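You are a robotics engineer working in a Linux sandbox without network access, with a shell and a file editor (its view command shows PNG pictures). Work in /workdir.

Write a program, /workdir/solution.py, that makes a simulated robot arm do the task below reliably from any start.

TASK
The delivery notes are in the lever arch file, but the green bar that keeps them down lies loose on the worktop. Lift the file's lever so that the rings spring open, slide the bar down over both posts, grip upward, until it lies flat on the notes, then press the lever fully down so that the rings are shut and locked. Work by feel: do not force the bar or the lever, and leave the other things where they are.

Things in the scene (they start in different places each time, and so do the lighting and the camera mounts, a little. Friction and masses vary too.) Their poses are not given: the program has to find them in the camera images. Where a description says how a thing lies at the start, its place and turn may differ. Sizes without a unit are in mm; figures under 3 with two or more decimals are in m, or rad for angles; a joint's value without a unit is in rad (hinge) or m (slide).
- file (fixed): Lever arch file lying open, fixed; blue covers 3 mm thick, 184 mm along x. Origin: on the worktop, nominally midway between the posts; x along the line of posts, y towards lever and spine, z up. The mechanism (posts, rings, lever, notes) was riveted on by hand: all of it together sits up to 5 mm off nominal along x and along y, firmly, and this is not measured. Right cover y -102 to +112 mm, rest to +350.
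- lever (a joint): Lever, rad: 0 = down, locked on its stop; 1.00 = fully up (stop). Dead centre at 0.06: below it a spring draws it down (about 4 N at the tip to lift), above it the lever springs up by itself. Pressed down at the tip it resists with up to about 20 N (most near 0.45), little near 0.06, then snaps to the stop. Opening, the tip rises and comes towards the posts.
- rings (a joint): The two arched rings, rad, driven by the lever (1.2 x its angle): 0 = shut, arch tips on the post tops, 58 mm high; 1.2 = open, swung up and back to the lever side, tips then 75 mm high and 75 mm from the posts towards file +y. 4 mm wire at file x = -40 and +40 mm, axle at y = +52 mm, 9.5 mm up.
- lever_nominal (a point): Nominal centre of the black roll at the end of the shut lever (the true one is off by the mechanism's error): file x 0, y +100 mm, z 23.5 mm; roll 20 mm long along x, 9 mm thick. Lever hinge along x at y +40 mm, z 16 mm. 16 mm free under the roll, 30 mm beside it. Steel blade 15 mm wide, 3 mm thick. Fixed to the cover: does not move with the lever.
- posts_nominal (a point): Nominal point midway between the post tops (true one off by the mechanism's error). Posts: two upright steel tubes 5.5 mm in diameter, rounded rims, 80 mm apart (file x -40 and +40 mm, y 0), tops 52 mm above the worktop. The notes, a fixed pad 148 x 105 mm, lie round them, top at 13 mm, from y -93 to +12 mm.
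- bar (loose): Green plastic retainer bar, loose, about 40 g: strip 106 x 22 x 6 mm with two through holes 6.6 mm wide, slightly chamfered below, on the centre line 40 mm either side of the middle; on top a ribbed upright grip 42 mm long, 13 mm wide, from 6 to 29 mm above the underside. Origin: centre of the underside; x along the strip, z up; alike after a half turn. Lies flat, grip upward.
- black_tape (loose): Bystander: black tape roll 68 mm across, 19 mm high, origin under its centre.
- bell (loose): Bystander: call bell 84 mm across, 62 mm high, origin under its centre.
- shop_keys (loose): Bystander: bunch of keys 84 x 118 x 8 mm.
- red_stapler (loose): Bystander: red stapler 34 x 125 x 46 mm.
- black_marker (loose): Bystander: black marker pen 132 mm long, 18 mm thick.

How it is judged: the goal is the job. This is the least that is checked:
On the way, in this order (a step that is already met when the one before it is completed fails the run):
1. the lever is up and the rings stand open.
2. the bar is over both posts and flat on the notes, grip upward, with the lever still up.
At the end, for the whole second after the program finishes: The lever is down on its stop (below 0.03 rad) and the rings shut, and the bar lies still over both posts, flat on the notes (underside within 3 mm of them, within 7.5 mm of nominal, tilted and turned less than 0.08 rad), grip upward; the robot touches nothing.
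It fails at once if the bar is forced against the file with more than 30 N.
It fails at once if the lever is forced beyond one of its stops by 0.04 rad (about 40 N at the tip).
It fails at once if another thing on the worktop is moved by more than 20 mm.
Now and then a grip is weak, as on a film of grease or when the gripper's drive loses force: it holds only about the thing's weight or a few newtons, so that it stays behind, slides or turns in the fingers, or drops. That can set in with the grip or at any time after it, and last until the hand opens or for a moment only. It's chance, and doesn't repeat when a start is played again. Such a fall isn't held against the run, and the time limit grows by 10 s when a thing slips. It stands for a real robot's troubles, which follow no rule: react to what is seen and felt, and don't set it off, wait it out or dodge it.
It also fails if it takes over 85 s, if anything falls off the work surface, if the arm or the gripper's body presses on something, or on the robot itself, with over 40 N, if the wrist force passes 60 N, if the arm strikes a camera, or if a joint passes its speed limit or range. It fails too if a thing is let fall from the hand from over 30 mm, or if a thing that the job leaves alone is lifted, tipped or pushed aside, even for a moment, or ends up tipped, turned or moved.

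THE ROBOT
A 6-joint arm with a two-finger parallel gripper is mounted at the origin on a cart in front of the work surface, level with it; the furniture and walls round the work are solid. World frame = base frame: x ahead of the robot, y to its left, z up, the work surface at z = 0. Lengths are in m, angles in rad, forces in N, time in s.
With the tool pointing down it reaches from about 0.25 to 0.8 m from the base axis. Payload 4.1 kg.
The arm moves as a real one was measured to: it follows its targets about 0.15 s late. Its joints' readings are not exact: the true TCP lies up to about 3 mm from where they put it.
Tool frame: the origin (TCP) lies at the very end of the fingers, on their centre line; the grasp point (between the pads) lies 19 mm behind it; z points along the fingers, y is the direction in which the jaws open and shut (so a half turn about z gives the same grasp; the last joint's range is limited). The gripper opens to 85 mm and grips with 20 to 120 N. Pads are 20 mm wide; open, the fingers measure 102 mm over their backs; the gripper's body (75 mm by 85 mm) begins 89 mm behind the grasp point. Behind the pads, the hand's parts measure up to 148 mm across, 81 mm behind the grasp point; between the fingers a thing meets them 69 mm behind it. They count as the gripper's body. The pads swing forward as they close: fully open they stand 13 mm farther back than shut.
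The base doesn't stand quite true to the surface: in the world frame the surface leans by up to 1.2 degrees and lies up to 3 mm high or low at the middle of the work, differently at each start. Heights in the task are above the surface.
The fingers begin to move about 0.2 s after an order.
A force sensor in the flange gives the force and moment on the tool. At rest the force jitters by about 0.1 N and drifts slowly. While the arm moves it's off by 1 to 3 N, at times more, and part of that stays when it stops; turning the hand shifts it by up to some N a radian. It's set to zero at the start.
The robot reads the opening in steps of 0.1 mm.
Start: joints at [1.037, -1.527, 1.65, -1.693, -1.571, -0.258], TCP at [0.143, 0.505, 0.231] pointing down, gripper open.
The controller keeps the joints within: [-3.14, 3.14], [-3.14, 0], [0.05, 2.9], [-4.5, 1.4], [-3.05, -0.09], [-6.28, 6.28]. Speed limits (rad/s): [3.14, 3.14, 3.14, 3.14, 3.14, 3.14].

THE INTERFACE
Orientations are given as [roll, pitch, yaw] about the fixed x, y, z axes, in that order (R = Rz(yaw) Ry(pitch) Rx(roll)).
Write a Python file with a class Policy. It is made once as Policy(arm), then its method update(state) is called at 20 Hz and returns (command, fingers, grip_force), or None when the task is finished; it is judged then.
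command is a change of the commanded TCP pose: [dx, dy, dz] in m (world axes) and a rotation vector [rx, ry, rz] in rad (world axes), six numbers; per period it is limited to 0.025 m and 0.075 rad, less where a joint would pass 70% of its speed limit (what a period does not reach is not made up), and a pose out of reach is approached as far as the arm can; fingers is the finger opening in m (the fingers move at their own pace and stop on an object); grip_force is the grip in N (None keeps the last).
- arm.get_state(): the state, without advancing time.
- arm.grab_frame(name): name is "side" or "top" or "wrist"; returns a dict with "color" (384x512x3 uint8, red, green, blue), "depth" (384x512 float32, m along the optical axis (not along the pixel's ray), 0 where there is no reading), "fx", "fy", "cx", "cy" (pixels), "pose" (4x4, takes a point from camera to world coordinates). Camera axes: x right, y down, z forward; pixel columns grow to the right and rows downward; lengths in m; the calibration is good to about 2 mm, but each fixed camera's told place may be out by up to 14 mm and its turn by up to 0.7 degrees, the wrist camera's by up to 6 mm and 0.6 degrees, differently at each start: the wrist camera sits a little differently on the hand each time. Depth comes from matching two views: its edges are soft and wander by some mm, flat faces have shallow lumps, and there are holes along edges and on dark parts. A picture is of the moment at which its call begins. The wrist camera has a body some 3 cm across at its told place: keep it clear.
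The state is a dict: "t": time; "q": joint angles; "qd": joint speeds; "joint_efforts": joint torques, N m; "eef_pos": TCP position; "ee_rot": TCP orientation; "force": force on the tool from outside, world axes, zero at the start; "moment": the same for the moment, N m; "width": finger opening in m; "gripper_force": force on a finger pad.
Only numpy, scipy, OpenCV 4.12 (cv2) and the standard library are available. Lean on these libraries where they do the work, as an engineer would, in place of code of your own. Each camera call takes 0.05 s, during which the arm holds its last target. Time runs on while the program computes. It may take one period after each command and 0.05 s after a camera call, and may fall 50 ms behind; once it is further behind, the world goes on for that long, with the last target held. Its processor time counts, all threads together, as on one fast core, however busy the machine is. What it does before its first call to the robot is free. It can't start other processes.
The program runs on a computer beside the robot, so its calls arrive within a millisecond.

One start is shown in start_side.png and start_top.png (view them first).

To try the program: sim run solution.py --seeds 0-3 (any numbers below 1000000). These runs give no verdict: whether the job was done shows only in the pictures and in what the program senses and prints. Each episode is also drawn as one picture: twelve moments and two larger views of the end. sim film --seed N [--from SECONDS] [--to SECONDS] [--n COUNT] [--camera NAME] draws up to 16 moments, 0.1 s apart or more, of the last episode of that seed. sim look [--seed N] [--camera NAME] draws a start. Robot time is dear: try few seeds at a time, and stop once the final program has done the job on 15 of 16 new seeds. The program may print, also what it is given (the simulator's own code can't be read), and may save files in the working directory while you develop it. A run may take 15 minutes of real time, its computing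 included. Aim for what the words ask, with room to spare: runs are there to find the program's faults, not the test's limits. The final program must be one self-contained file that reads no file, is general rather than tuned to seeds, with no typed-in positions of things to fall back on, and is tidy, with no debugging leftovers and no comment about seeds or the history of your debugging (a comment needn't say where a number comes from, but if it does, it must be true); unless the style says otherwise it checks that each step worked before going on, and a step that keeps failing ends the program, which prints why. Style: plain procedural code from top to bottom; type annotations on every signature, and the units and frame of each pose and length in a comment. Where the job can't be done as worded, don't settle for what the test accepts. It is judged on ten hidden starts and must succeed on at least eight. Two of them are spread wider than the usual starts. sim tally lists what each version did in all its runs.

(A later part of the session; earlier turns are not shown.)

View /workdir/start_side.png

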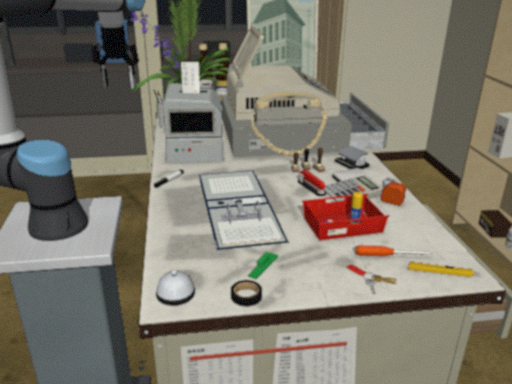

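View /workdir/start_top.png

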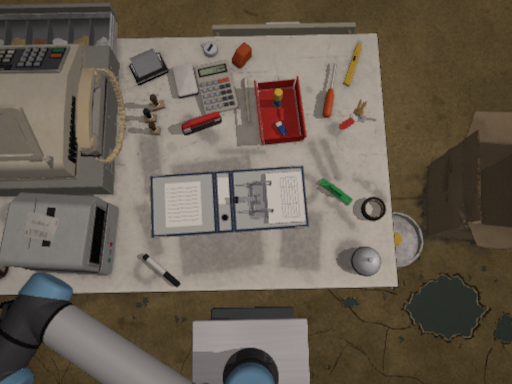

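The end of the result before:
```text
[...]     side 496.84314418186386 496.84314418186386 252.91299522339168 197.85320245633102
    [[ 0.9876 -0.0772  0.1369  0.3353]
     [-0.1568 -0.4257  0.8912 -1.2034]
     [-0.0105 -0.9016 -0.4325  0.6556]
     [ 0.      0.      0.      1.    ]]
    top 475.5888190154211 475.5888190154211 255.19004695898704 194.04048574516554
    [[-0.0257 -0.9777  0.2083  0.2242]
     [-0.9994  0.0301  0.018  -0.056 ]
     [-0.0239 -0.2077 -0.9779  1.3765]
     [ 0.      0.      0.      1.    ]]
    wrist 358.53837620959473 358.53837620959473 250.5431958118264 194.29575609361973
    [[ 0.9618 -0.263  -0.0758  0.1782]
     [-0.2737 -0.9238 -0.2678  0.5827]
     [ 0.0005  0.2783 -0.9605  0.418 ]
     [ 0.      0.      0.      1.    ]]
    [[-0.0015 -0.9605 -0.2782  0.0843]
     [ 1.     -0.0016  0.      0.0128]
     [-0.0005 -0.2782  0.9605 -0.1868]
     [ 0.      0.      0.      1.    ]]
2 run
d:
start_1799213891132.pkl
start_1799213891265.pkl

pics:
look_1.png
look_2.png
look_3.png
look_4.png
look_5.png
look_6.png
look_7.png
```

```bash
cd /workdir; cat > u.py <<'E'
import numpy as np, cv2, pickle, glob
from scipy.spatial.transform import Rotation as R
np.set_printoptions(precision=4,suppress=True,linewidth=160)
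def cloud(f):
    v,u=np.mgrid[:384,:512]; z=f['depth']
    p=np.stack([(u-f['cx'])/f['fx']*z,(v-f['cy'])/f['fy']*z,z],-1)
    return p@f['pose'][:3,:3].T+f['pose'][:3,3]
def bgr(f): return f['color'][...,::-1].copy()
def hmap(f,lo=-.01,hi=.09):
    z=cloud(f)[...,2]
    im=cv2.applyColorMap(np.clip((z-lo)/(hi-lo)*255,0,255).astype(np.uint8),cv2.COLORMAP_TURBO)
    im[f['depth']==0]=0
    return im
def load(p): return pickle.load(open(p,'rb'))
def up(im,k): return cv2.resize(im,None,fx=k,fy=k,interpolation=cv2.INTER_CUBIC)
E
python3 -c "
from u import *
d=load(sorted(glob.glob('d/start*'))[0])
f=d['top'];P=cloud(f)
cv2.imwrite('m.png',np.vstack([np.hstack([bgr(f),hmap(f,-.02,.4),hmap(f)]),np.hstack([bgr(d['wrist']),hmap(d['wrist'],.15,.4),hmap(d['side'],-.02,.4)])]))
for u,v in[(100,200),(100,270),(60,230),(110,110),(270,205),(355,175),(390,285),(380,30)]:print(u,v,P[v,u])
h=cv2.cvtColor(f['color'],cv2.COLOR_RGB2HSV);print(h[170:178,352:358].transpose(2,0,1));print(h[173:184,280:284].transpose(2,0,1))
"
```

View /workdir/m.png

```text
100 200 [0.5087 0.4233 0.0231]
100 270 [0.3012 0.388  0.0998]
60 230 [0.3919 0.4421 0.2379]
110 110 [0.7762 0.395  0.051 ]
270 205 [ 0.4805 -0.0732  0.0138]
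355 175 [ 0.5653 -0.3279  0.0034]
390 285 [ 0.2432 -0.4066 -0.0072]
380 30 [ 1.5356 -0.6758 -0.8444]
[[[ 66  66  65  66  65  66]
  [ 66  65  66  65  65  66]
  [ 66  65  67  65  65  55]
  [ 65  68  63  54  30  21]
  [ 63  57  30  21  18  18]
  [ 30  32  18  16  16  18]
  [ 17  16  16  17  18  18]
  [ 16  17  17  18  18  17]]

 [[161 162 160 161 158 161]
  [164 161 165 157 157 158]
  [162 162 170 165 149  78]
  [172 181 132  82  38  38]
  [134  76  38  42  43  40]
  [ 35  37  39  41  41  39]
  [ 39  38  41  40  38  39]
  [ 42  41  40  39  38  40]]

 [[106  96  89  95 108 108]
  [ 90  73  54  78 107 103]
  [ 55  52  54  68  87  98]
  [ 49  45  52  59  80 126]
  [ 55  67  80 116 131 152]
  [108 117 130 151 150 150]
  [149 148 149 148 148 149]
  [144 144 145 144 146 148]]]
[[[ 20  18  19  19]
  [ 20  18  19  19]
  [ 18  19  18  18]
  [ 18  18  18  19]
  [ 18  18  19  18]
  [ 19  19  18  17]
  [ 17  19  19  17]
  [ 18  17  16  17]
  [ 18  18  16  18]
  [ 18  19  18  18]
  [ 18  18  16  18]]

 [[ 28  28  28  30]
  [ 30  29  31  31]
  [ 30  32  30  30]
  [ 29  32  30  29]
  [ 29  30  29  30]
  [ 29  28  28  26]
  [ 29  29  25  28]
  [ 30  29  27  30]
  [ 30  30  27  30]
  [ 30  30  28  29]
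  [ 29  29  30  27]]

 [[162 157 155 160]
  [181 175 175 179]
  [193 194 193 194]
  [193 194 194 193]
  [194 194 193 195]
  [187 190 183 183]
  [186 187 172 180]
  [194 187 178 195]
  [193 187 178 194]
  [194 190 185 191]
  [194 191 188 186]]]
```

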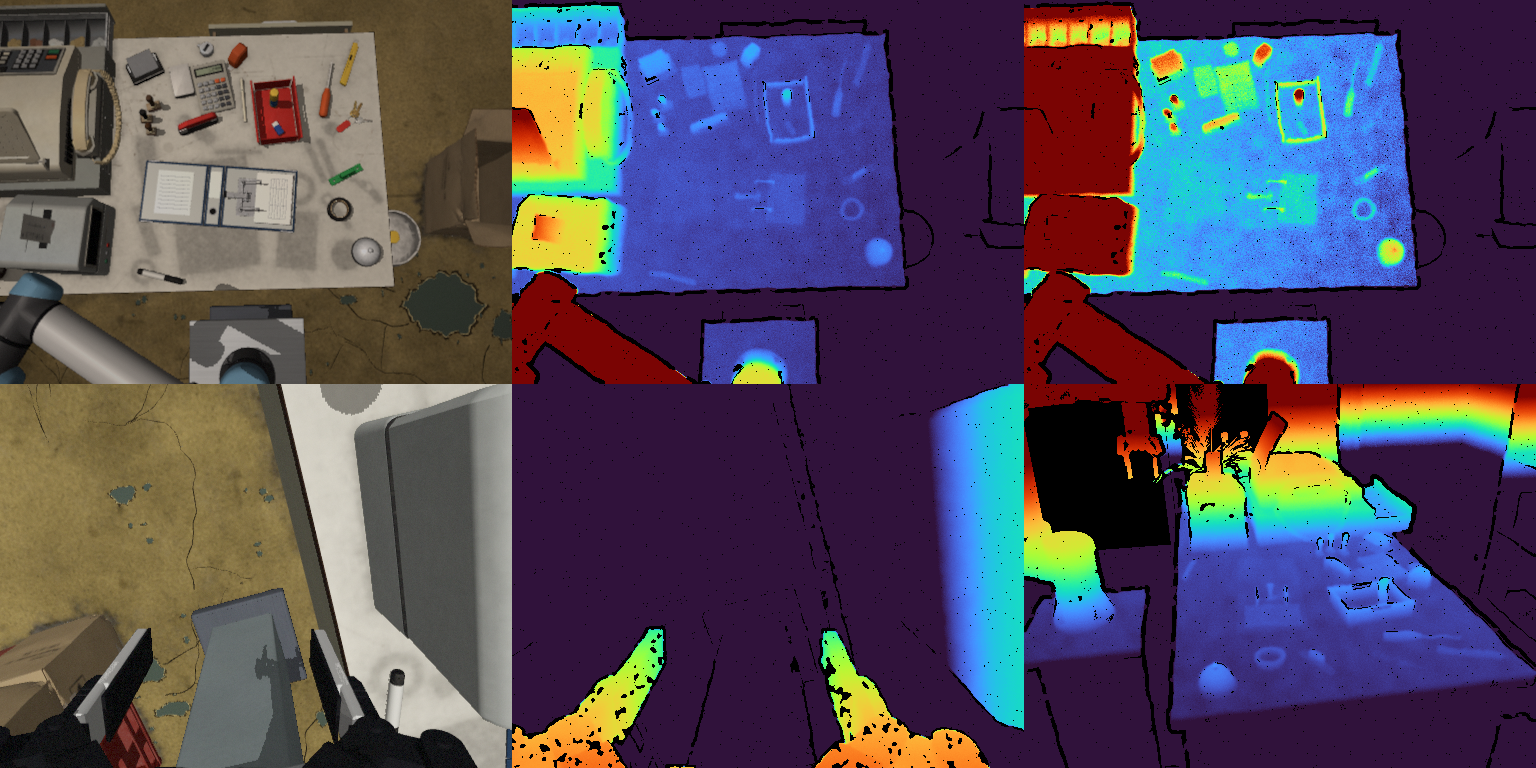

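```bash
cd /workdir; cat > base.py <<'E'
import numpy as np, cv2, pickle, time
from scipy.spatial.transform import Rotation
np.set_printoptions(precision=4,suppress=True,linewidth=160)
DT=0.05
def rays(f):
    v,u=np.mgrid[:384,:512]
    return np.stack([(u-f['cx'])/f['fx'],(v-f['cy'])/f['fy'],np.ones(u.shape)],-1)@f['pose'][:3,:3].T
def cloud(f): return f['pose'][:3,3]+rays(f)*f['depth'][...,None]
def fit_plane(p):
    A=np.c_[p[:,:2],np.ones(len(p))]; k=np.abs(p[:,2]-np.median(p[:,2]))<0.02
    for tol in(0.008,0.005,0.003,0.003):
        c=np.linalg.lstsq(A[k],p[k,2],rcond=None)[0]; k=np.abs(A@c-p[:,2])<tol
    return c
def survey(f):
    P=cloud(f); ok=(f['depth']>0)&(np.abs(P[...,2])<0.04)&(P[...,0]>0.22)
    c=fit_plane(P[ok][::7]); H=P[...,2]-P[...,:2]@c[:2]-c[2]
    r,g,b=f['color'].astype(np.float32).transpose(2,0,1)
    ratio=(b+5)/(r+5); white=np.median(ratio[ok])
    blue=ok&(ratio>white*1.22)&(H<0.015)&(b>g*0.98)
    n,lab,st,_=cv2.connectedComponentsWithStats(cv2.dilate(blue.astype(np.uint8),np.ones((5,5),np.uint8)))
    best=None
    for i in range(1,n):
        q=P[blue&(lab==i)][:,:2].astype(np.float32)
        if len(q)<100: continue
        ce,(w,h),a=cv2.minAreaRect(q)
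        if w>h: w,h,a=h,w,a+90
        e=abs(w-.184)+abs(h-.452)
        if best is None or e<best[0]: best=(e,np.array(ce),np.radians(a),w,h)
    e,ce,a,w,h=best
    sc=[]
    for yaw in(a,a+np.pi):
        Rz=Rotation.from_euler('z',yaw).as_matrix()[:2,:2]; o=ce-Rz@[0,.124]; L=(P[...,:2]-o)@Rz
        m=ok&(np.abs(L[...,0])<.06)&(np.abs(L[...,1]+.04)<.04); sc.append((np.mean(H[m]),o,(yaw+np.pi)%(2*np.pi)-np.pi))
    _,o,yaw=max(sc,key=lambda s:s[0])
    green=ok&(g>1.3*r)&(g>1.15*b)&(g>30)
    n,lab,st,_=cv2.connectedComponentsWithStats(green.astype(np.uint8))
    i=1+np.argmax(st[1:,4]); ce2,(w2,h2),a2=cv2.minAreaRect(P[lab==i][:,:2].astype(np.float32))
    if w2<h2: w2,h2,a2=h2,w2,a2+90
    print('survey',c,e,w,h,[s[0] for s in sc],o,yaw,'bar',ce2,w2,h2,a2)
    return c,o,yaw,np.array(ce2),(np.radians(a2)+np.pi/2)%np.pi-np.pi/2
def down(yaw): return Rotation.from_euler('xyz',[np.pi,0,yaw])
class Base:
    def __init__(s,arm):
        s.arm=arm; s.st=arm.get_state(); s.p=s.st['eef_pos'].copy(); s.R=Rotation.from_euler('xyz',s.st['ee_rot']); s.w=0.085; s.g=40; s.gen=s.run(); s.log=[]; s.shots=[]
    def update(s,st):
        s.st=st; s.log.append(dict(st,cmd=s.p.copy()))
        try: return next(s.gen)
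        except StopIteration:
            pickle.dump((s.shots,s.log),open(f'/workdir/d/{s.name}_{s.tag}.pkl','wb')); return None
    def step(s,p,R=None):
        R=s.R if R is None else R
        c=np.r_[p-s.p,(R*s.R.inv()).as_rotvec()]; s.p=np.array(p,float); s.R=R
        yield c,s.w,s.g
    def wait(s,t):
        for _ in range(round(t/DT)): yield from s.step(s.p)
    def move(s,p,R=None,v=0.25,w=0.9):
        R=s.R if R is None else R; p0,R0=s.p.copy(),s.R; rv=(R*R0.inv()).as_rotvec(); p=np.array(p)
        n=int(np.ceil(max(np.linalg.norm(p-p0)/v*1.5,np.linalg.norm(rv)/w*1.5,0.3)/DT))
        for i in range(1,n+1):
            u=i/n; u=u*u*(3-2*u); yield from s.step(p0+u*(p-p0),Rotation.from_rotvec(u*rv)*R0)
    def shot(s,label,cam='wrist'):
        f=s.arm.grab_frame(cam); f['st']=s.st; f['label']=label; s.shots.append(f); return f
E
cat > ex1.py <<'E'
exec(open('/workdir/base.py').read())
class Policy(Base):
    name='ex1'
    def run(s):
        c,o,yaw,b,by=survey(s.shot('top','top')); s.tag='%d'%(o[0]*1e4)
        Rz=Rotation.from_euler('z',yaw).as_matrix(); O=np.r_[o,0]
        W=lambda x,y,z:O+Rz@[x,y,z]
        yield from s.move([.2,.3,.28],v=.35)
        yield from s.move(W(0,.03,.13),down(yaw+np.pi/2),v=.35); yield from s.wait(.5); s.shot('y90')
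        yield from s.move(W(0,.06,.09)); yield from s.wait(.5); s.shot('y90low')
        s.w=0; yield from s.wait(1.2); s.shot('y90closed'); s.w=.085
        yield from s.move(W(0,.04,.11),down(yaw)); yield from s.wait(.5); s.shot('y0')
        yield from s.move(W(0,.04,.11),down(yaw-np.pi/2)); yield from s.wait(.5); s.shot('y-90')
        yield from s.move(np.r_[b,.10],down(by)); yield from s.wait(.5); s.shot('bar')
        print(s.p,s.st['eef_pos'],s.st['force'])
E
sim run ex1.py --seeds 1,6; ls d
```

```text
seed 1: ran (16.05 s)
  peaks (forces smoothed over 0.04 s; joint_speed as a share of its limit): {'wrist_N': 1.26, 'joint_speed': 0.37}
  printed:
    survey [-0.0191  0.0084  0.0025] 0.0008549325466156166 0.18417781591415405 0.45132288336753845 [np.float64(0.014083391100593288), np.float64(0.001964709639226909)] [ 0.4532 -0.1068] 0.10666660910029169 bar (0.5420345664024353, -0.31491819024086) 0.10656482726335526 0.02221776731312275 166.07816314697266
    [ 0.542  -0.3149  0.1   ] [ 0.542  -0.3149  0.1   ] [-6.1571  1.4878 -0.0961]
seed 6: ran (15.45 s)
  peaks (forces smoothed over 0.04 s; joint_speed as a share of its limit): {'wrist_N': 1.25, 'joint_speed': 0.34}
  printed:
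    survey [-0.0118 -0.0018  0.0102] 0.02264051890373231 0.18231111764907837 0.43104836344718933 [np.float64(0.002683033524492207), np.float64(0.0127596013231206)] [ 0.4333 -0.0417] -0.023166971480653942 bar (0.4188479781150818, -0.27644583582878113) 0.10664829611778259 0.02127840183675289 127.26191711425781
    [ 0.4188 -0.2764  0.1   ] [ 0.4188 -0.2764  0.1   ] [ 0.0108 -6.8706  0.081 ]
seed 1 drawn, picture: /workdir/pics/film_4_1.png
seed 6 drawn, picture: /workdir/pics/film_4_6.png
2 run
ex1_4332.pkl
ex1_4531.pkl
start_1799213891132.pkl
start_1799213891265.pkl
```

```bash
cd /workdir; python3 -c "
from u import *
for k,p in enumerate(sorted(glob.glob('d/ex1*'))):
  sh,log=load(p); sh=sh[1:]
  cv2.imwrite(f'm{k}.png',np.vstack([np.hstack([fn(f) for f in sh[i:i+3]]) for i in(0,3) for fn in(bgr,hmap)]))
"
```

View /workdir/m0.png

View /workdir/m1.png

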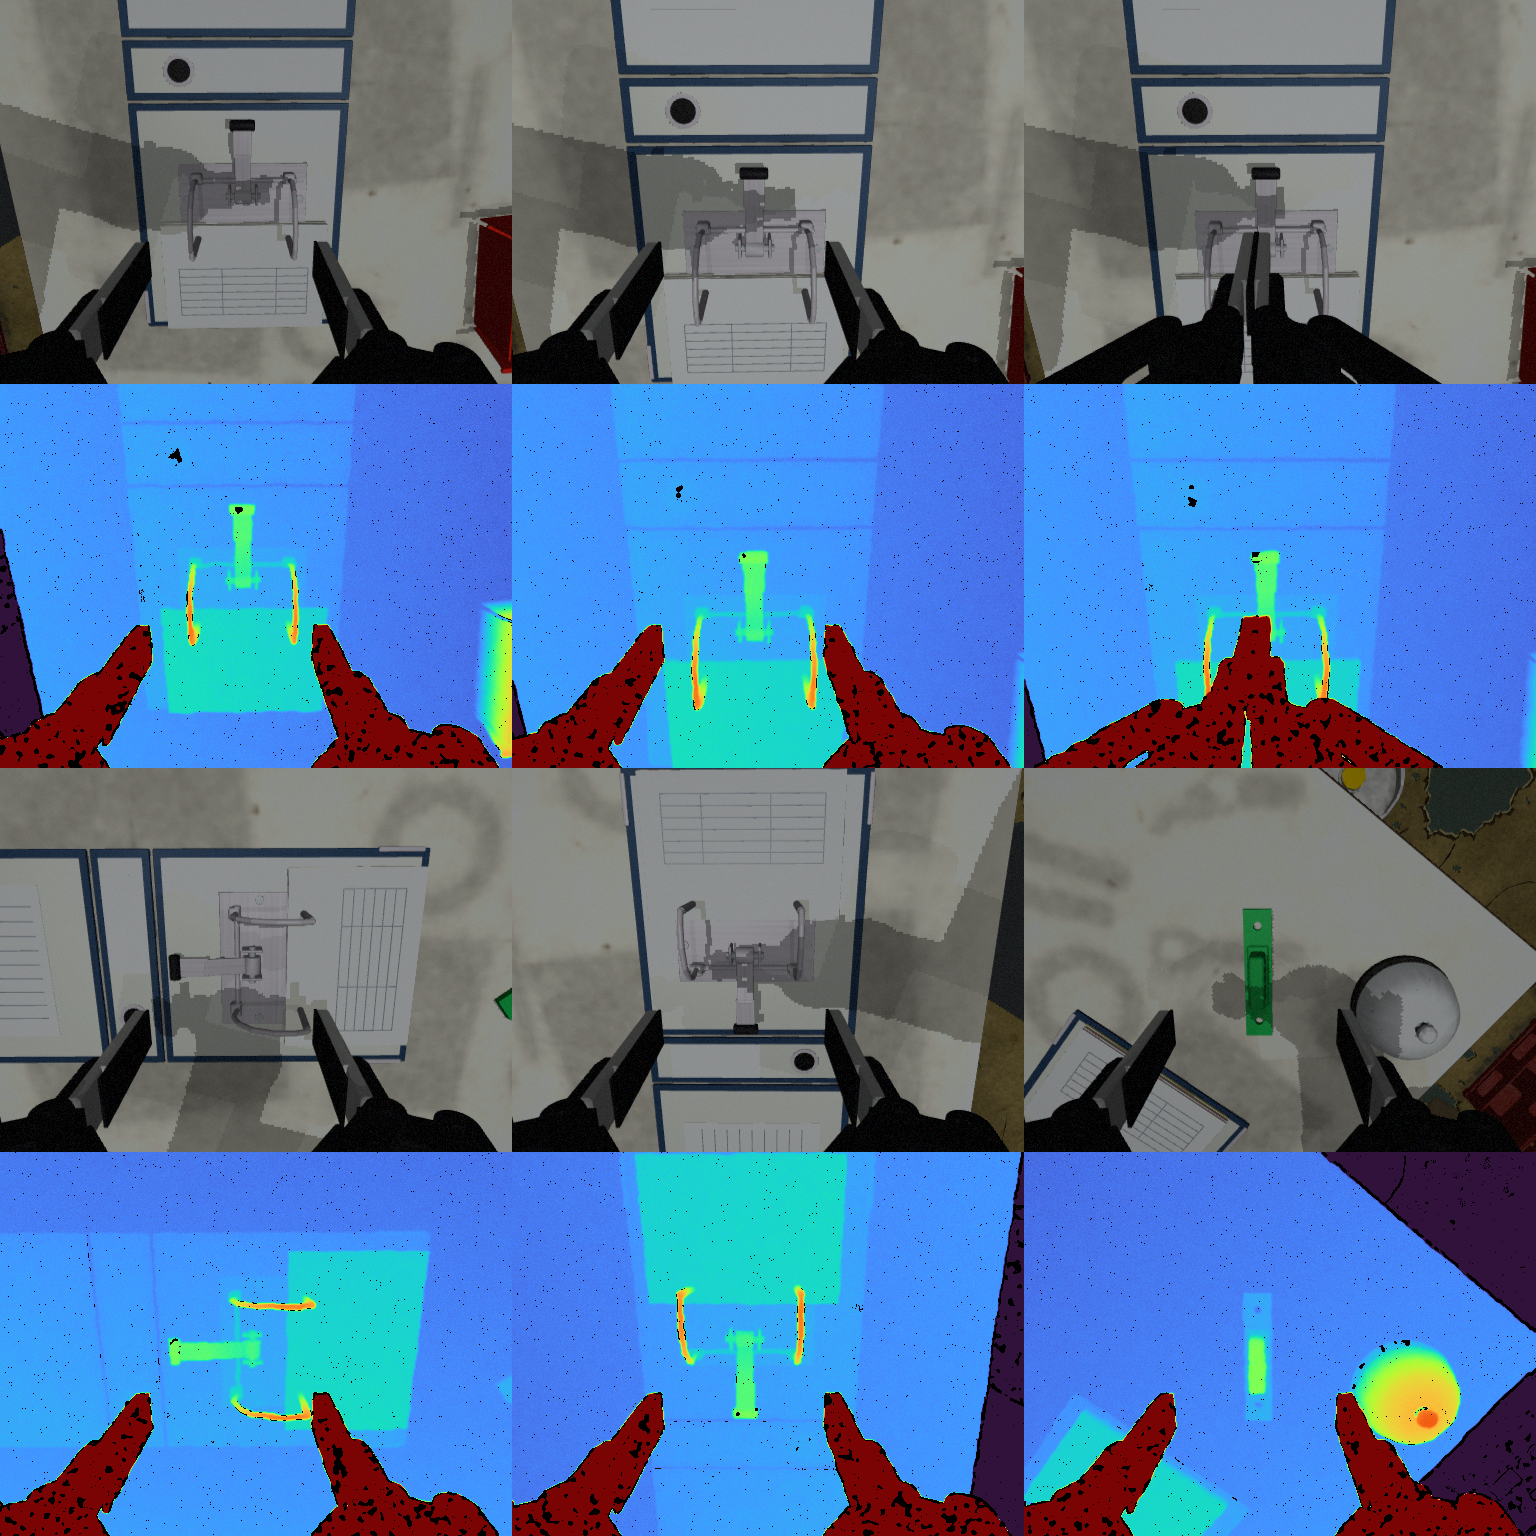

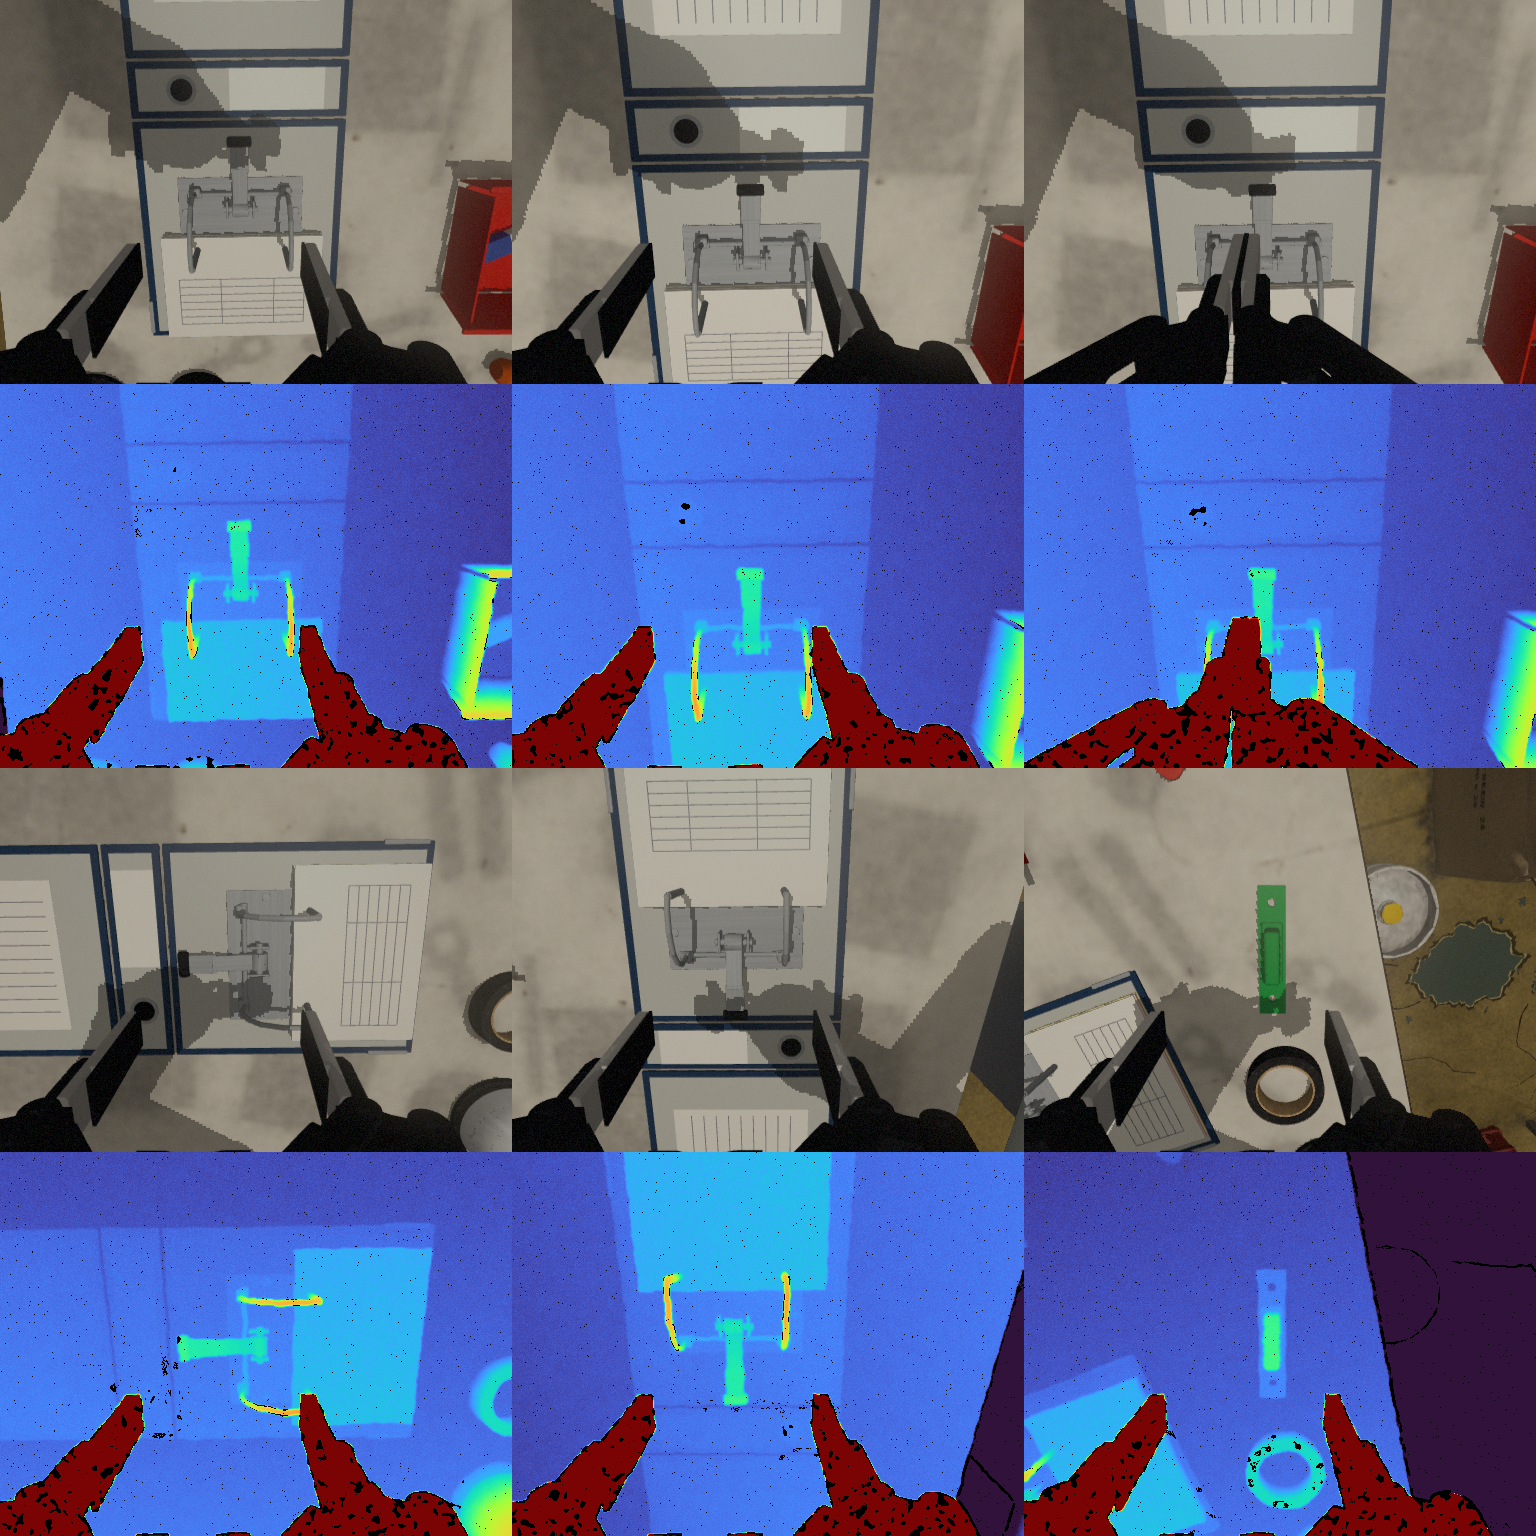

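```bash
cd /workdir; python3 -c "
from u import *
rows=[]
for k,p in enumerate(sorted(glob.glob('d/ex1*'))):
  sh,log=load(p); sh=sh[1:]
  g=lambda im:(255*(im/255.)**.7).astype(np.uint8)
  rows.append(np.hstack([g(up(bgr(sh[1])[155:335,110:350],4)),g(up(bgr(sh[5])[100:280,190:330],4))]))
cv2.imwrite('m.png',np.vstack(rows))
print([ (round(l['t'],2),round(l['width'],4)) for l in log[120:170]])
"
```

View /workdir/m.png

```text
[(6.2, 0.0359), (6.25, 0.0434), (6.3, 0.051), (6.35, 0.0584), (6.4, 0.0659), (6.45, 0.0734), (6.5, 0.081), (6.55, 0.0849), (6.6, 0.085), (6.65, 0.085), (6.7, 0.085), (6.75, 0.085), (6.8, 0.085), (6.85, 0.085), (6.9, 0.085), (6.95, 0.085), (7.0, 0.085), (7.05, 0.085), (7.1, 0.085), (7.15, 0.085), (7.2, 0.085), (7.25, 0.085), (7.3, 0.085), (7.35, 0.085), (7.4, 0.085), (7.45, 0.085), (7.5, 0.085), (7.55, 0.085), (7.6, 0.085), (7.65, 0.085), (7.7, 0.085), (7.75, 0.085), (7.8, 0.085), (7.85, 0.085), (7.9, 0.085), (7.95, 0.085), (8.0, 0.085), (8.05, 0.085), (8.1, 0.085), (8.15, 0.085), (8.2, 0.085), (8.25, 0.085), (8.3, 0.085), (8.35, 0.085), (8.4, 0.085), (8.45, 0.085), (8.5, 0.085), (8.55, 0.085), (8.6, 0.085), (8.65, 0.085)]
```

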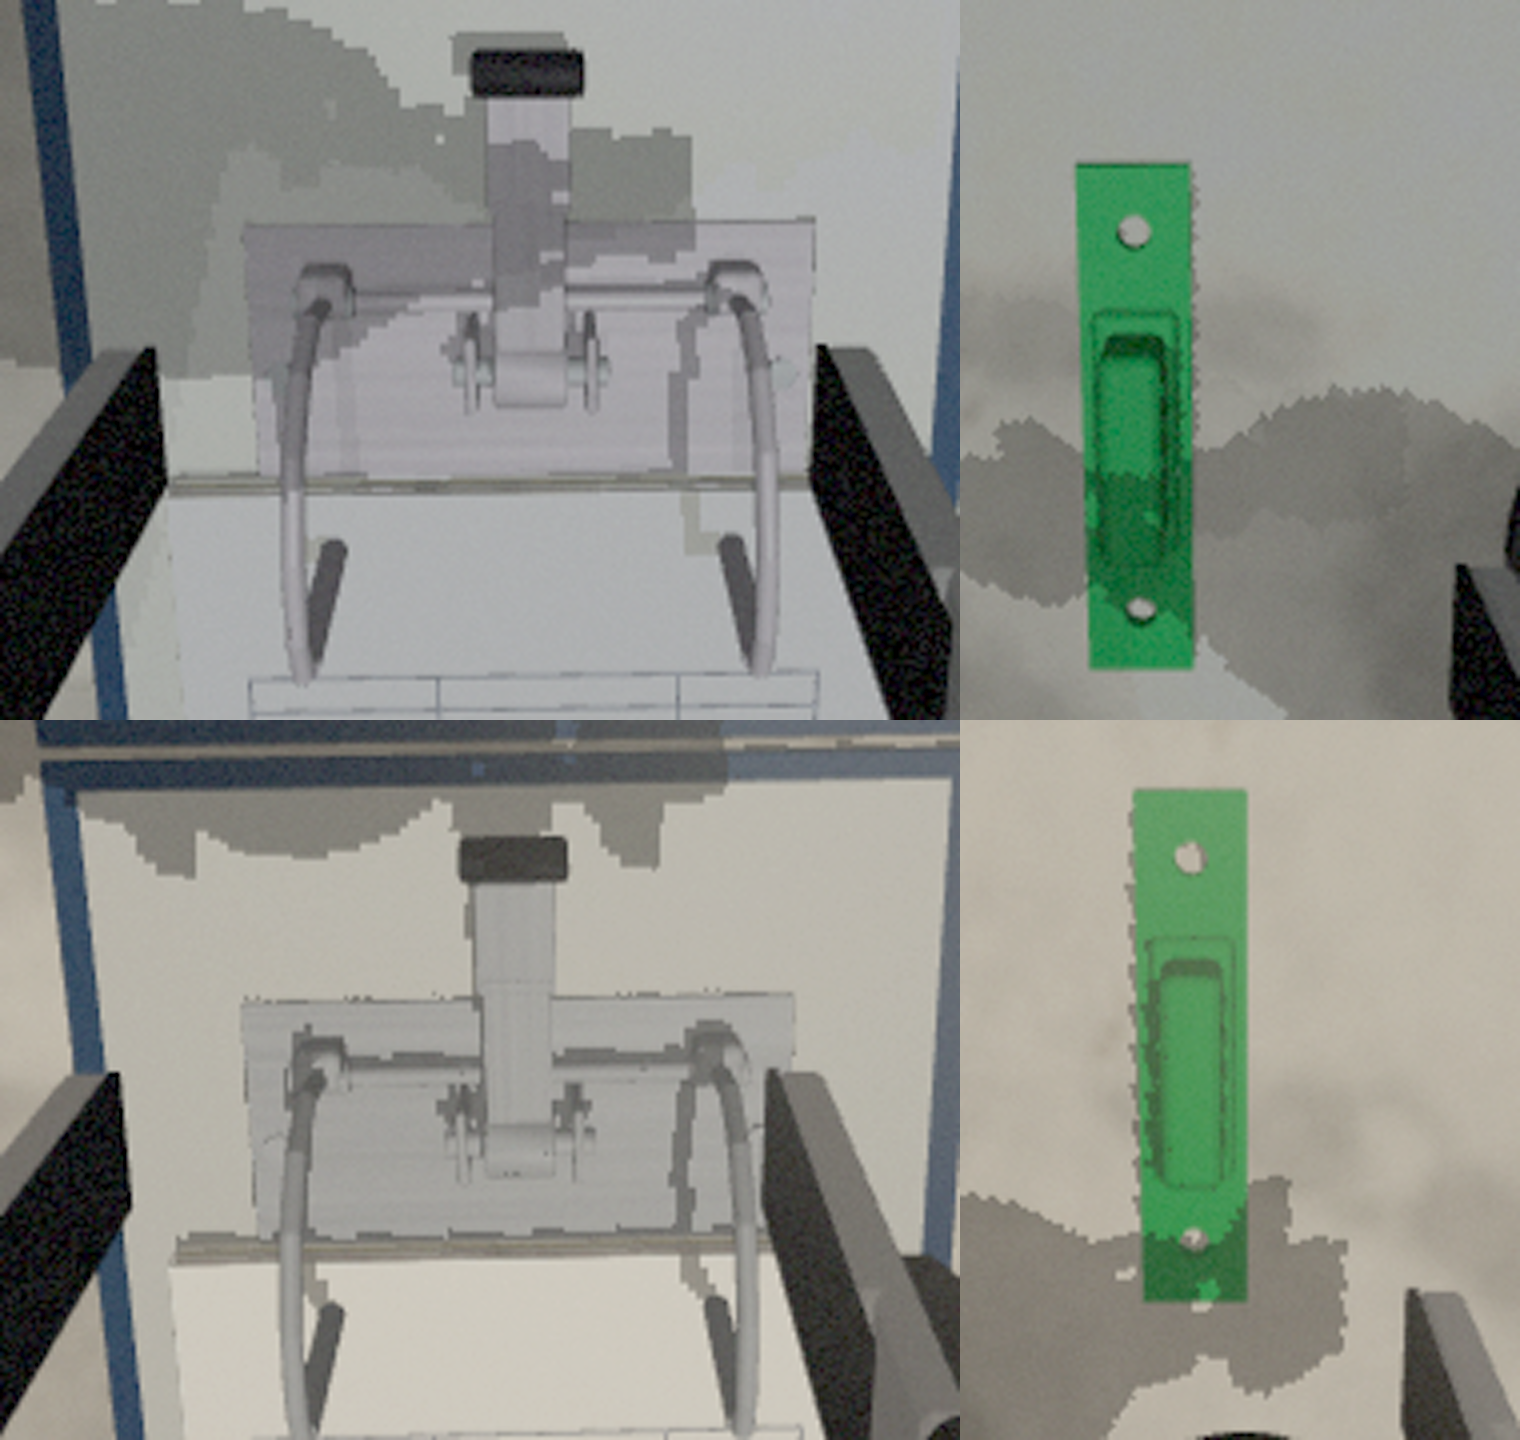

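```bash
cd /workdir; cat > a1.py <<'E'
from u import *
from scipy import ndimage as ndi
exec(open('base.py').read())
def tool(f):
    T=np.eye(4);T[:3,:3]=R.from_euler('xyz',f['st']['ee_rot']).as_matrix();T[:3,3]=f['st']['eef_pos'];return T
for k,p in enumerate(sorted(glob.glob('d/ex1*'))):
  sh,log=load(p); c0,o,yaw,b,by=survey(sh[0])
  Rz=R.from_euler('z',yaw).as_matrix()
  for f in sh[1:-1]:
    P=cloud(f); L=(P-np.r_[o,0])@Rz; ok=f['depth']>0
    H=P[...,2]-P[...,:2]@c0[:2]-c0[2]
    m=ok&(np.abs(L[...,0])>.115)&(np.abs(L[...,0])<.2)&(np.abs(H)<.015)
    c=fit_plane(P[m][::3]); H=P[...,2]-P[...,:2]@c[:2]-c[2]
    notes=ok&(np.abs(L[...,0])<.06)&(np.abs(L[...,1]+.03)<.02)&(H<.03)
    cov=ok&(np.abs(L[...,0])<.07)&(np.abs(L[...,1]-.15)<.02)&(H<.03)
    D=rays(f);C=f['pose'][:3,3]
    def at(h):
        t=(c[2]+h+C[:2]@c[:2]-C[2])/(D[...,2]-D[...,:2]@c[:2]); return C+D*t[...,None]
    Q=at(.0235); Lq=(Q-np.r_[o,0])@Rz
    gray=f['color'].astype(float).max(-1)
    roi=(np.abs(Lq[...,0])<.03)&(np.abs(Lq[...,1]-.1)<.03)&(ndi.median_filter(H,7)>.012)&(ndi.median_filter(H,7)<.04)
    roi=ndi.binary_dilation(roi,iterations=2)
    lo,hi=np.percentile(gray[roi],[5,70]); d=roi&(gray<lo+.35*(hi-lo)); lab,n=ndi.label(ndi.binary_opening(d,iterations=2)); d=lab==1+np.argmax(np.bincount(lab.ravel())[1:])
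    roll=Q[d].mean(0)
    r,g,bb=f['color'].astype(np.float32).transpose(2,0,1)
    blue=(bb>1.4*r+3)&ok&(np.abs(H)<.01); B=((at(.003)-np.r_[o,0])@Rz)[blue]
    out=[]
    for s in(-1,1):
        q=B[(B[:,0]*s>.06)]; 
        from scipy.optimize import least_squares
        x=least_squares(lambda x:q[:,0]-x[0]-x[1]*q[:,1],[np.median(q[:,0]),0],loss='cauchy',f_scale=.004).x; out+=list(x)
    print(f['label'],'tilt',np.degrees(c[:2]),'z',c@[*o,1],'notes %.4f cover %.4f'%(np.median(H[notes]),np.median(H[cov])),'roll',(roll-np.r_[o,0])@Rz,np.ptp(Lq[d],axis=0)[:2],np.median(H[d&ok]).round(4),'edges',np.array(out))
E
python3 a1.py
```

```text
survey [-0.0118 -0.0018  0.0102] 0.02264051890373231 0.18231111764907837 0.43104836344718933 [np.float64(0.002683033524492207), np.float64(0.0127596013231206)] [ 0.4333 -0.0417] -0.023166971480653942 bar (0.4188479781150818, -0.27644583582878113) 0.10664829611778259 0.02127840183675289 127.26191711425781
y90 tilt [-1.0227 -0.2097] z 0.007194621402996199 notes 0.0133 cover 0.0035 roll [0.0059 0.0882 0.0302] [0.0197 0.0085] 0.027 edges [-0.0847  0.0013  0.0914 -0.0141]
y90low tilt [-1.0121 -0.2056] z 0.007354827045378039 notes 0.0134 cover 0.0035 roll [0.0063 0.0886 0.0304] [0.019  0.0086] 0.0271 edges [-0.0842 -0.0005  0.0917 -0.0085]
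y90closed tilt [-1.0111 -0.2122] z 0.007358400521759731 notes 0.0135 cover 0.0035 roll [0.0063 0.0887 0.0304] [0.0197 0.0086] 0.0272 edges [-0.0848  0.0037  0.0916 -0.008 ]
y0 tilt [-1.0319  0.1443] z 0.006941121026200996 notes 0.0134 cover 0.0035 roll [0.0036 0.0863 0.0306] [0.0202 0.0081] 0.0271 edges [-0.0872 -0.0029  0.0882 -0.0027]
y-90 tilt [-0.67    0.1538] z 0.0069228014063788396 notes 0.0133 cover 0.0035 roll [0.0015 0.09   0.0306] [0.0197 0.009 ] 0.0267 edges [-0.0896 -0.0019  0.0862 -0.0021]
survey [-0.0191  0.0084  0.0025] 0.0008549325466156166 0.18417781591415405 0.45132288336753845 [np.float64(0.014083391100593288), np.float64(0.001964709639226909)] [ 0.4532 -0.1068] 0.10666660910029169 bar (0.5420345664024353, -0.31491819024086) 0.10656482726335526 0.02221776731312275 166.07816314697266
y90 tilt [-1.1097 -0.4715] z 0.0012336192689511947 notes 0.0132 cover 0.0034 roll [0.0001 0.0745 0.0243] [0.0147 0.0073] 0.027 edges [-0.084  -0.0106  0.0752 -0.3039]
y90low tilt [-1.0961 -0.4611] z 0.0013483944903222266 notes 0.0131 cover 0.0034 roll [0.0037 0.075  0.0243] [0.019  0.0083] 0.027 edges [-0.0834 -0.0073  0.0974  0.3256]
y90closed tilt [-1.0974 -0.4632] z 0.0013521739389218152 notes 0.0131 cover 0.0034 roll [0.0036 0.0749 0.0243] [0.019  0.0083] 0.027 edges [-0.0836 -0.0056  0.0923 -0.0215]
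y0 tilt [-1.1718 -0.2014] z 0.001117846307531676 notes 0.0133 cover 0.0034 roll [0.0042 0.0804 0.0244] [0.0213 0.0086] 0.027 edges [-0.0827 -0.0113  0.0874  0.0196]
y-90 tilt [-0.8992 -0.1278] z 0.001185932285103098 notes 0.0133 cover 0.0035 roll [0.0096 0.0802 0.0245] [0.0207 0.0091] 0.0269 edges [-0.0205 -0.2858  0.0989 -0.0144]
```

```bash
cd /workdir; cat > ex2.py <<'E'
exec(open('/workdir/base.py').read())
from scipy import ndimage as ndi
from scipy.optimize import least_squares
def TT(R,p):
    T=np.eye(4);T[:3,:3]=R;T[:3,3]=p;return T
def toolT(st): return TT(Rotation.from_euler('xyz',st['ee_rot']).as_matrix(),st['eef_pos'])
def infr(f,F): return dict(f,pose=np.linalg.inv(F)@f['pose'])
def at(f,h):
    D=rays(f);C=f['pose'][:3,3]; return C+D*((h-C[2])/D[...,2])[...,None]
def level(f,F):
    P=cloud(infr(f,F)); m=(f['depth']>0)&(np.abs(P[...,0])>.115)&(np.abs(P[...,0])<.2)&(np.abs(P[...,2])<.02)
    c=fit_plane(P[m][::3]); return F@TT(Rotation.from_rotvec([c[1],-c[0],0]).as_matrix(),[0,0,c[2]])
def mech(f,F):
    F=level(f,F); g=infr(f,F); H=cloud(g)[...,2]; ok=f['depth']>0
    r,_,b=f['color'].astype(np.float32).transpose(2,0,1)
    B=at(g,.003)[(b>1.5*r+5)&ok&(np.abs(H-.003)<.004)][:,:2].astype(np.float32)
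    B=B[np.abs(B[:,0])<.14]
    angs=np.radians(np.arange(-4,4,.05)); sc=[]
    for a in angs:
        L=B@Rotation.from_euler('z',a).as_matrix()[:2,:2]
        sc.append(sum((ndi.gaussian_filter1d(np.bincount(((L[:,k]+1)*4000).astype(int).clip(0,8000)).astype(float),4,order=1)**2).sum() for k in(0,1)))
    a=angs[np.argmax(ndi.gaussian_filter1d(sc,2))]
    F=F@TT(Rotation.from_euler('z',a).as_matrix(),[0,0,0]); g=infr(f,F)
    Q=at(g,.0235); Hf=H[tuple(ndi.distance_transform_edt(~ok,return_distances=False,return_indices=True))]
    roi=(np.abs(Q[...,0])<.045)&(np.abs(Q[...,1]-.1)<.045)&(Hf>.018)&(Hf<.032)
    roi=ndi.binary_dilation(roi,iterations=3)
    gray=cv2.GaussianBlur(b+np.maximum(b-r,0),(3,3),0)
    lo,hi=np.percentile(gray[roi],[3,65]); d=roi&(gray<lo+.4*(hi-lo)); lab,n=ndi.label(ndi.binary_opening(d,np.ones((4,4)))); d=lab==1+np.argmax(np.bincount(lab.ravel())[1:])
    roll=Q[d].mean(0); print('mech',np.degrees(a),roll,np.ptp(Q[d],axis=0))
    return F@TT(np.eye(3),[roll[0],roll[1]-.1,0])
def arc(th): 
    return np.array([0,.04,.016])+Rotation.from_euler('x',th).apply([0,.06,.0075])
class Policy(Base):
    name='ex2'
    def look(s,label):
        yield from s.wait(.4)
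        f=s.shot(label); f['tool']=f['pose']@np.linalg.inv(s.X0); f['pose']=f['tool']@s.X; f['F']=s.F; return f
    def go(s,p,yaw=None,**k):
        yield from s.move(s.W(p),None if yaw is None else Rotation.from_matrix(s.F[:3,:3])*down(yaw),**k)
    def W(s,p): return s.F[:3,:3]@p+s.F[:3,3]
    def mark(s,m): s.log[-1]['mark']=m; s.log[-1]['F']=s.F.copy()
    def run(s):
        c,o,yaw,b,by=survey(s.shot('top','top')); s.tag='%d'%(o[0]*1e4)
        s.X0=np.linalg.inv(toolT(s.st))@s.arm.grab_frame('wrist')['pose']; s.X=s.X0.copy()
        s.F=TT(Rotation.from_euler('z',yaw).as_matrix(),np.r_[o,0])
        yield from s.move([.2,.3,.28],v=.4)
        yield from s.go([0,.11,.12],0,v=.4,w=1.2); f1=yield from s.look('v1'); s.F=F1=mech(f1,s.F)
        yield from s.go([0,.11,.12],np.pi/2,w=1.2); f2=yield from s.look('v2'); F2=mech(f2,s.F)
        def corr(x):
            X=s.X0.copy(); X[:3,:3]=Rotation.from_rotvec([x[0],x[1],0]).as_matrix()@X[:3,:3]; X[:2,3]+=x[2:]; return X
        def both(x): return [f['tool']@corr(x)@np.linalg.inv(f['pose'])@F for f,F in((f1,F1),(f2,F2))]
        def res(x):
            A,B=both(x); return np.r_[(A[:3,2]-B[:3,2])*.1,(A-B)[:3]@[0,.1,.0235,1]]
        sol=least_squares(res,np.zeros(4)); s.X=corr(sol.x); A,B=both(sol.x); print('cal',sol.x,sol.fun,'dyaw',np.degrees(Rotation.from_matrix(A[:3,:3].T@B[:3,:3]).as_rotvec()))
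        s.F=B; s.w=0
        yield from s.go([0,.1,.038],np.pi/2); yield from s.wait(.5); s.mark('touch'); f0=s.st['force']
        for i in range(100):
            yield from s.step(s.p-s.F[:3,2]*.005*DT)
            if (s.st['force']-f0)@s.F[:3,2]>3: break
        z=(np.linalg.inv(s.F)@np.r_[s.st['eef_pos'],1])[2]; print('touch',z)
        s.X[2,3]-=z-.028; s.F=s.F@TT(np.eye(3),[0,0,z-.028])
        yield from s.go([0,.1,.036]); s.w=.036; s.g=50; yield from s.wait(.5)
        yield from s.go([0,.1,.015],v=.08); yield from s.look('atroll'); s.mark('grip'); s.w=0.012; yield from s.wait(1); print('w',s.st['width'])
        s.mark('arc')
        for th in np.r_[np.linspace(0,.1,15),np.linspace(.1,.9,50)]: yield from s.step(s.W(arc(th)-[0,0,.0085]))
        yield from s.wait(.4); s.mark('rel'); s.w=.036; yield from s.wait(.7)
        yield from s.go([0,.07,.12]); s.w=.085; yield from s.look('open')
        yield from s.go([0,0,.11],0,w=1.2); yield from s.look('posts_hi')
        yield from s.go([0,0,.075]); yield from s.look('posts')
        yield from s.go([0,-.03,.075]); yield from s.look('posts_off')
        bl=np.linalg.inv(s.F)@np.r_[b,0,1]; by-=yaw
        yield from s.go([*bl[:2],.1],by); f=yield from s.look('bar'); g=infr(f,s.F)
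        r,gg,bb=f['color'].astype(np.float32).transpose(2,0,1); m=(gg>1.3*r)&(gg>1.15*bb)&(gg>20)
        lab,n=ndi.label(m); m=lab==1+np.argmax(np.bincount(lab.ravel())[1:])
        ce,(w,h),a=cv2.minAreaRect(at(g,.005)[m][:,:2].astype(np.float32)); 
        if w<h: w,h,a=h,w,a+90
        a=by+(np.radians(a)-by+np.pi/2)%np.pi-np.pi/2; print('bar',ce,w,h,a,by)
        s.w=.035
        yield from s.go([*ce,.04],a); yield from s.go([*ce,.012],v=.08); yield from s.wait(.3); s.mark('gripbar'); s.w=0; yield from s.wait(.8); print('w',s.st['width'])
        yield from s.look('gripped')
        yield from s.go([*ce,.08]); yield from s.look('lifted')
        yield from s.go([0,-.03,.072],0); yield from s.look('hover_off')
        yield from s.go([0,0,.072],0); yield from s.look('hover'); s.mark('ins'); f0=s.st['force']
        for i in range(120):
            yield from s.step(s.p-s.F[:3,2]*.008*DT)
            if (s.st['force']-f0)@s.F[:3,2]>5: break
        print('ins',np.linalg.inv(s.F)@np.r_[s.st['eef_pos'],1])
        yield from s.look('in'); s.mark('end')
E
sim run ex2.py --seeds 1,6; ls d
```

```text
seed 1: ran (30.66 s, 0.06 s of it while the program computed)
  peaks (forces smoothed over 0.04 s; joint_speed as a share of its limit): {'wrist_N': 14.65, 'joint_speed': 0.38}
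  printed:
    survey [-0.0191  0.0084  0.0025] 0.0008549325466156166 0.18417781591415405 0.45132288336753845 [np.float64(0.014083391100593288), np.float64(0.001964709639226909)] [ 0.4532 -0.1068] 0.10666660910029169 bar (0.5420345664024353, -0.31491819024086) 0.10656482726335526 0.02221776731312275 166.07816314697266
    mech 0.44999999999998425 [0.005  0.0804 0.0235] [0.0195 0.0083 0.    ]
    mech 0.19999999999998508 [-0.001   0.094   0.0235] [0.0193 0.0089 0.    ]
    cal [-0.0021  0.0027  0.0015  0.003 ] [-0. -0.  0.  0.  0.  0.] dyaw [-0.0069  0.0014  0.2023]
    touch 0.028074005698720005
    w 0.01572
    bar (0.06390425562858582, -0.21193864941596985) 0.10525630414485931 0.022097716107964516 -0.3532418201461649 -0.3496485001111047
    w 0.008253000000000002
    ins [ 0.     -0.      0.0644  1.    ]
seed 6: ran (36.92 s, 0.12 s of it while the program computed)
  peaks (forces smoothed over 0.04 s; joint_speed as a share of its limit): {'wrist_N': 37.53, 'joint_speed': 0.38}
  printed:
    survey [-0.0118 -0.0018  0.0102] 0.02264051890373231 0.18231111764907837 0.43104836344718933 [np.float64(0.002683033524492207), np.float64(0.0127596013231206)] [ 0.4333 -0.0417] -0.023166971480653942 bar (0.4188479781150818, -0.27644583582878113) 0.10664829611778259 0.02127840183675289 127.26191711425781
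    mech 0.19999999999998508 [0.0042 0.0864 0.0235] [0.02   0.0081 0.    ]
    mech -0.15000000000001368 [0.0018 0.1015 0.0235] [0.0191 0.0079 0.    ]
    cal [-0.003   0.0033 -0.0007 -0.0027] [-0. -0.  0.  0.  0.  0.] dyaw [-0.0045  0.0012 -0.148 ]
    touch 0.02484498384881457
    w 0.01572
    bar (-0.014838802628219128, -0.2176210582256317) 0.10589877516031265 0.0223882757127285 -0.8950341138893942 -0.8972862160652197
    w 0.008253000000000002
    ins [-0.0002  0.0001  0.0259  1.    ]
seed 1 drawn, picture: /workdir/pics/film_6_1.png
seed 6 drawn, picture: /workdir/pics/film_6_6.png
2 run
ex1_4332.pkl
ex1_4531.pkl
ex2_4332.pkl
ex2_4531.pkl
start_1799213891132.pkl
start_1799213891265.pkl
```

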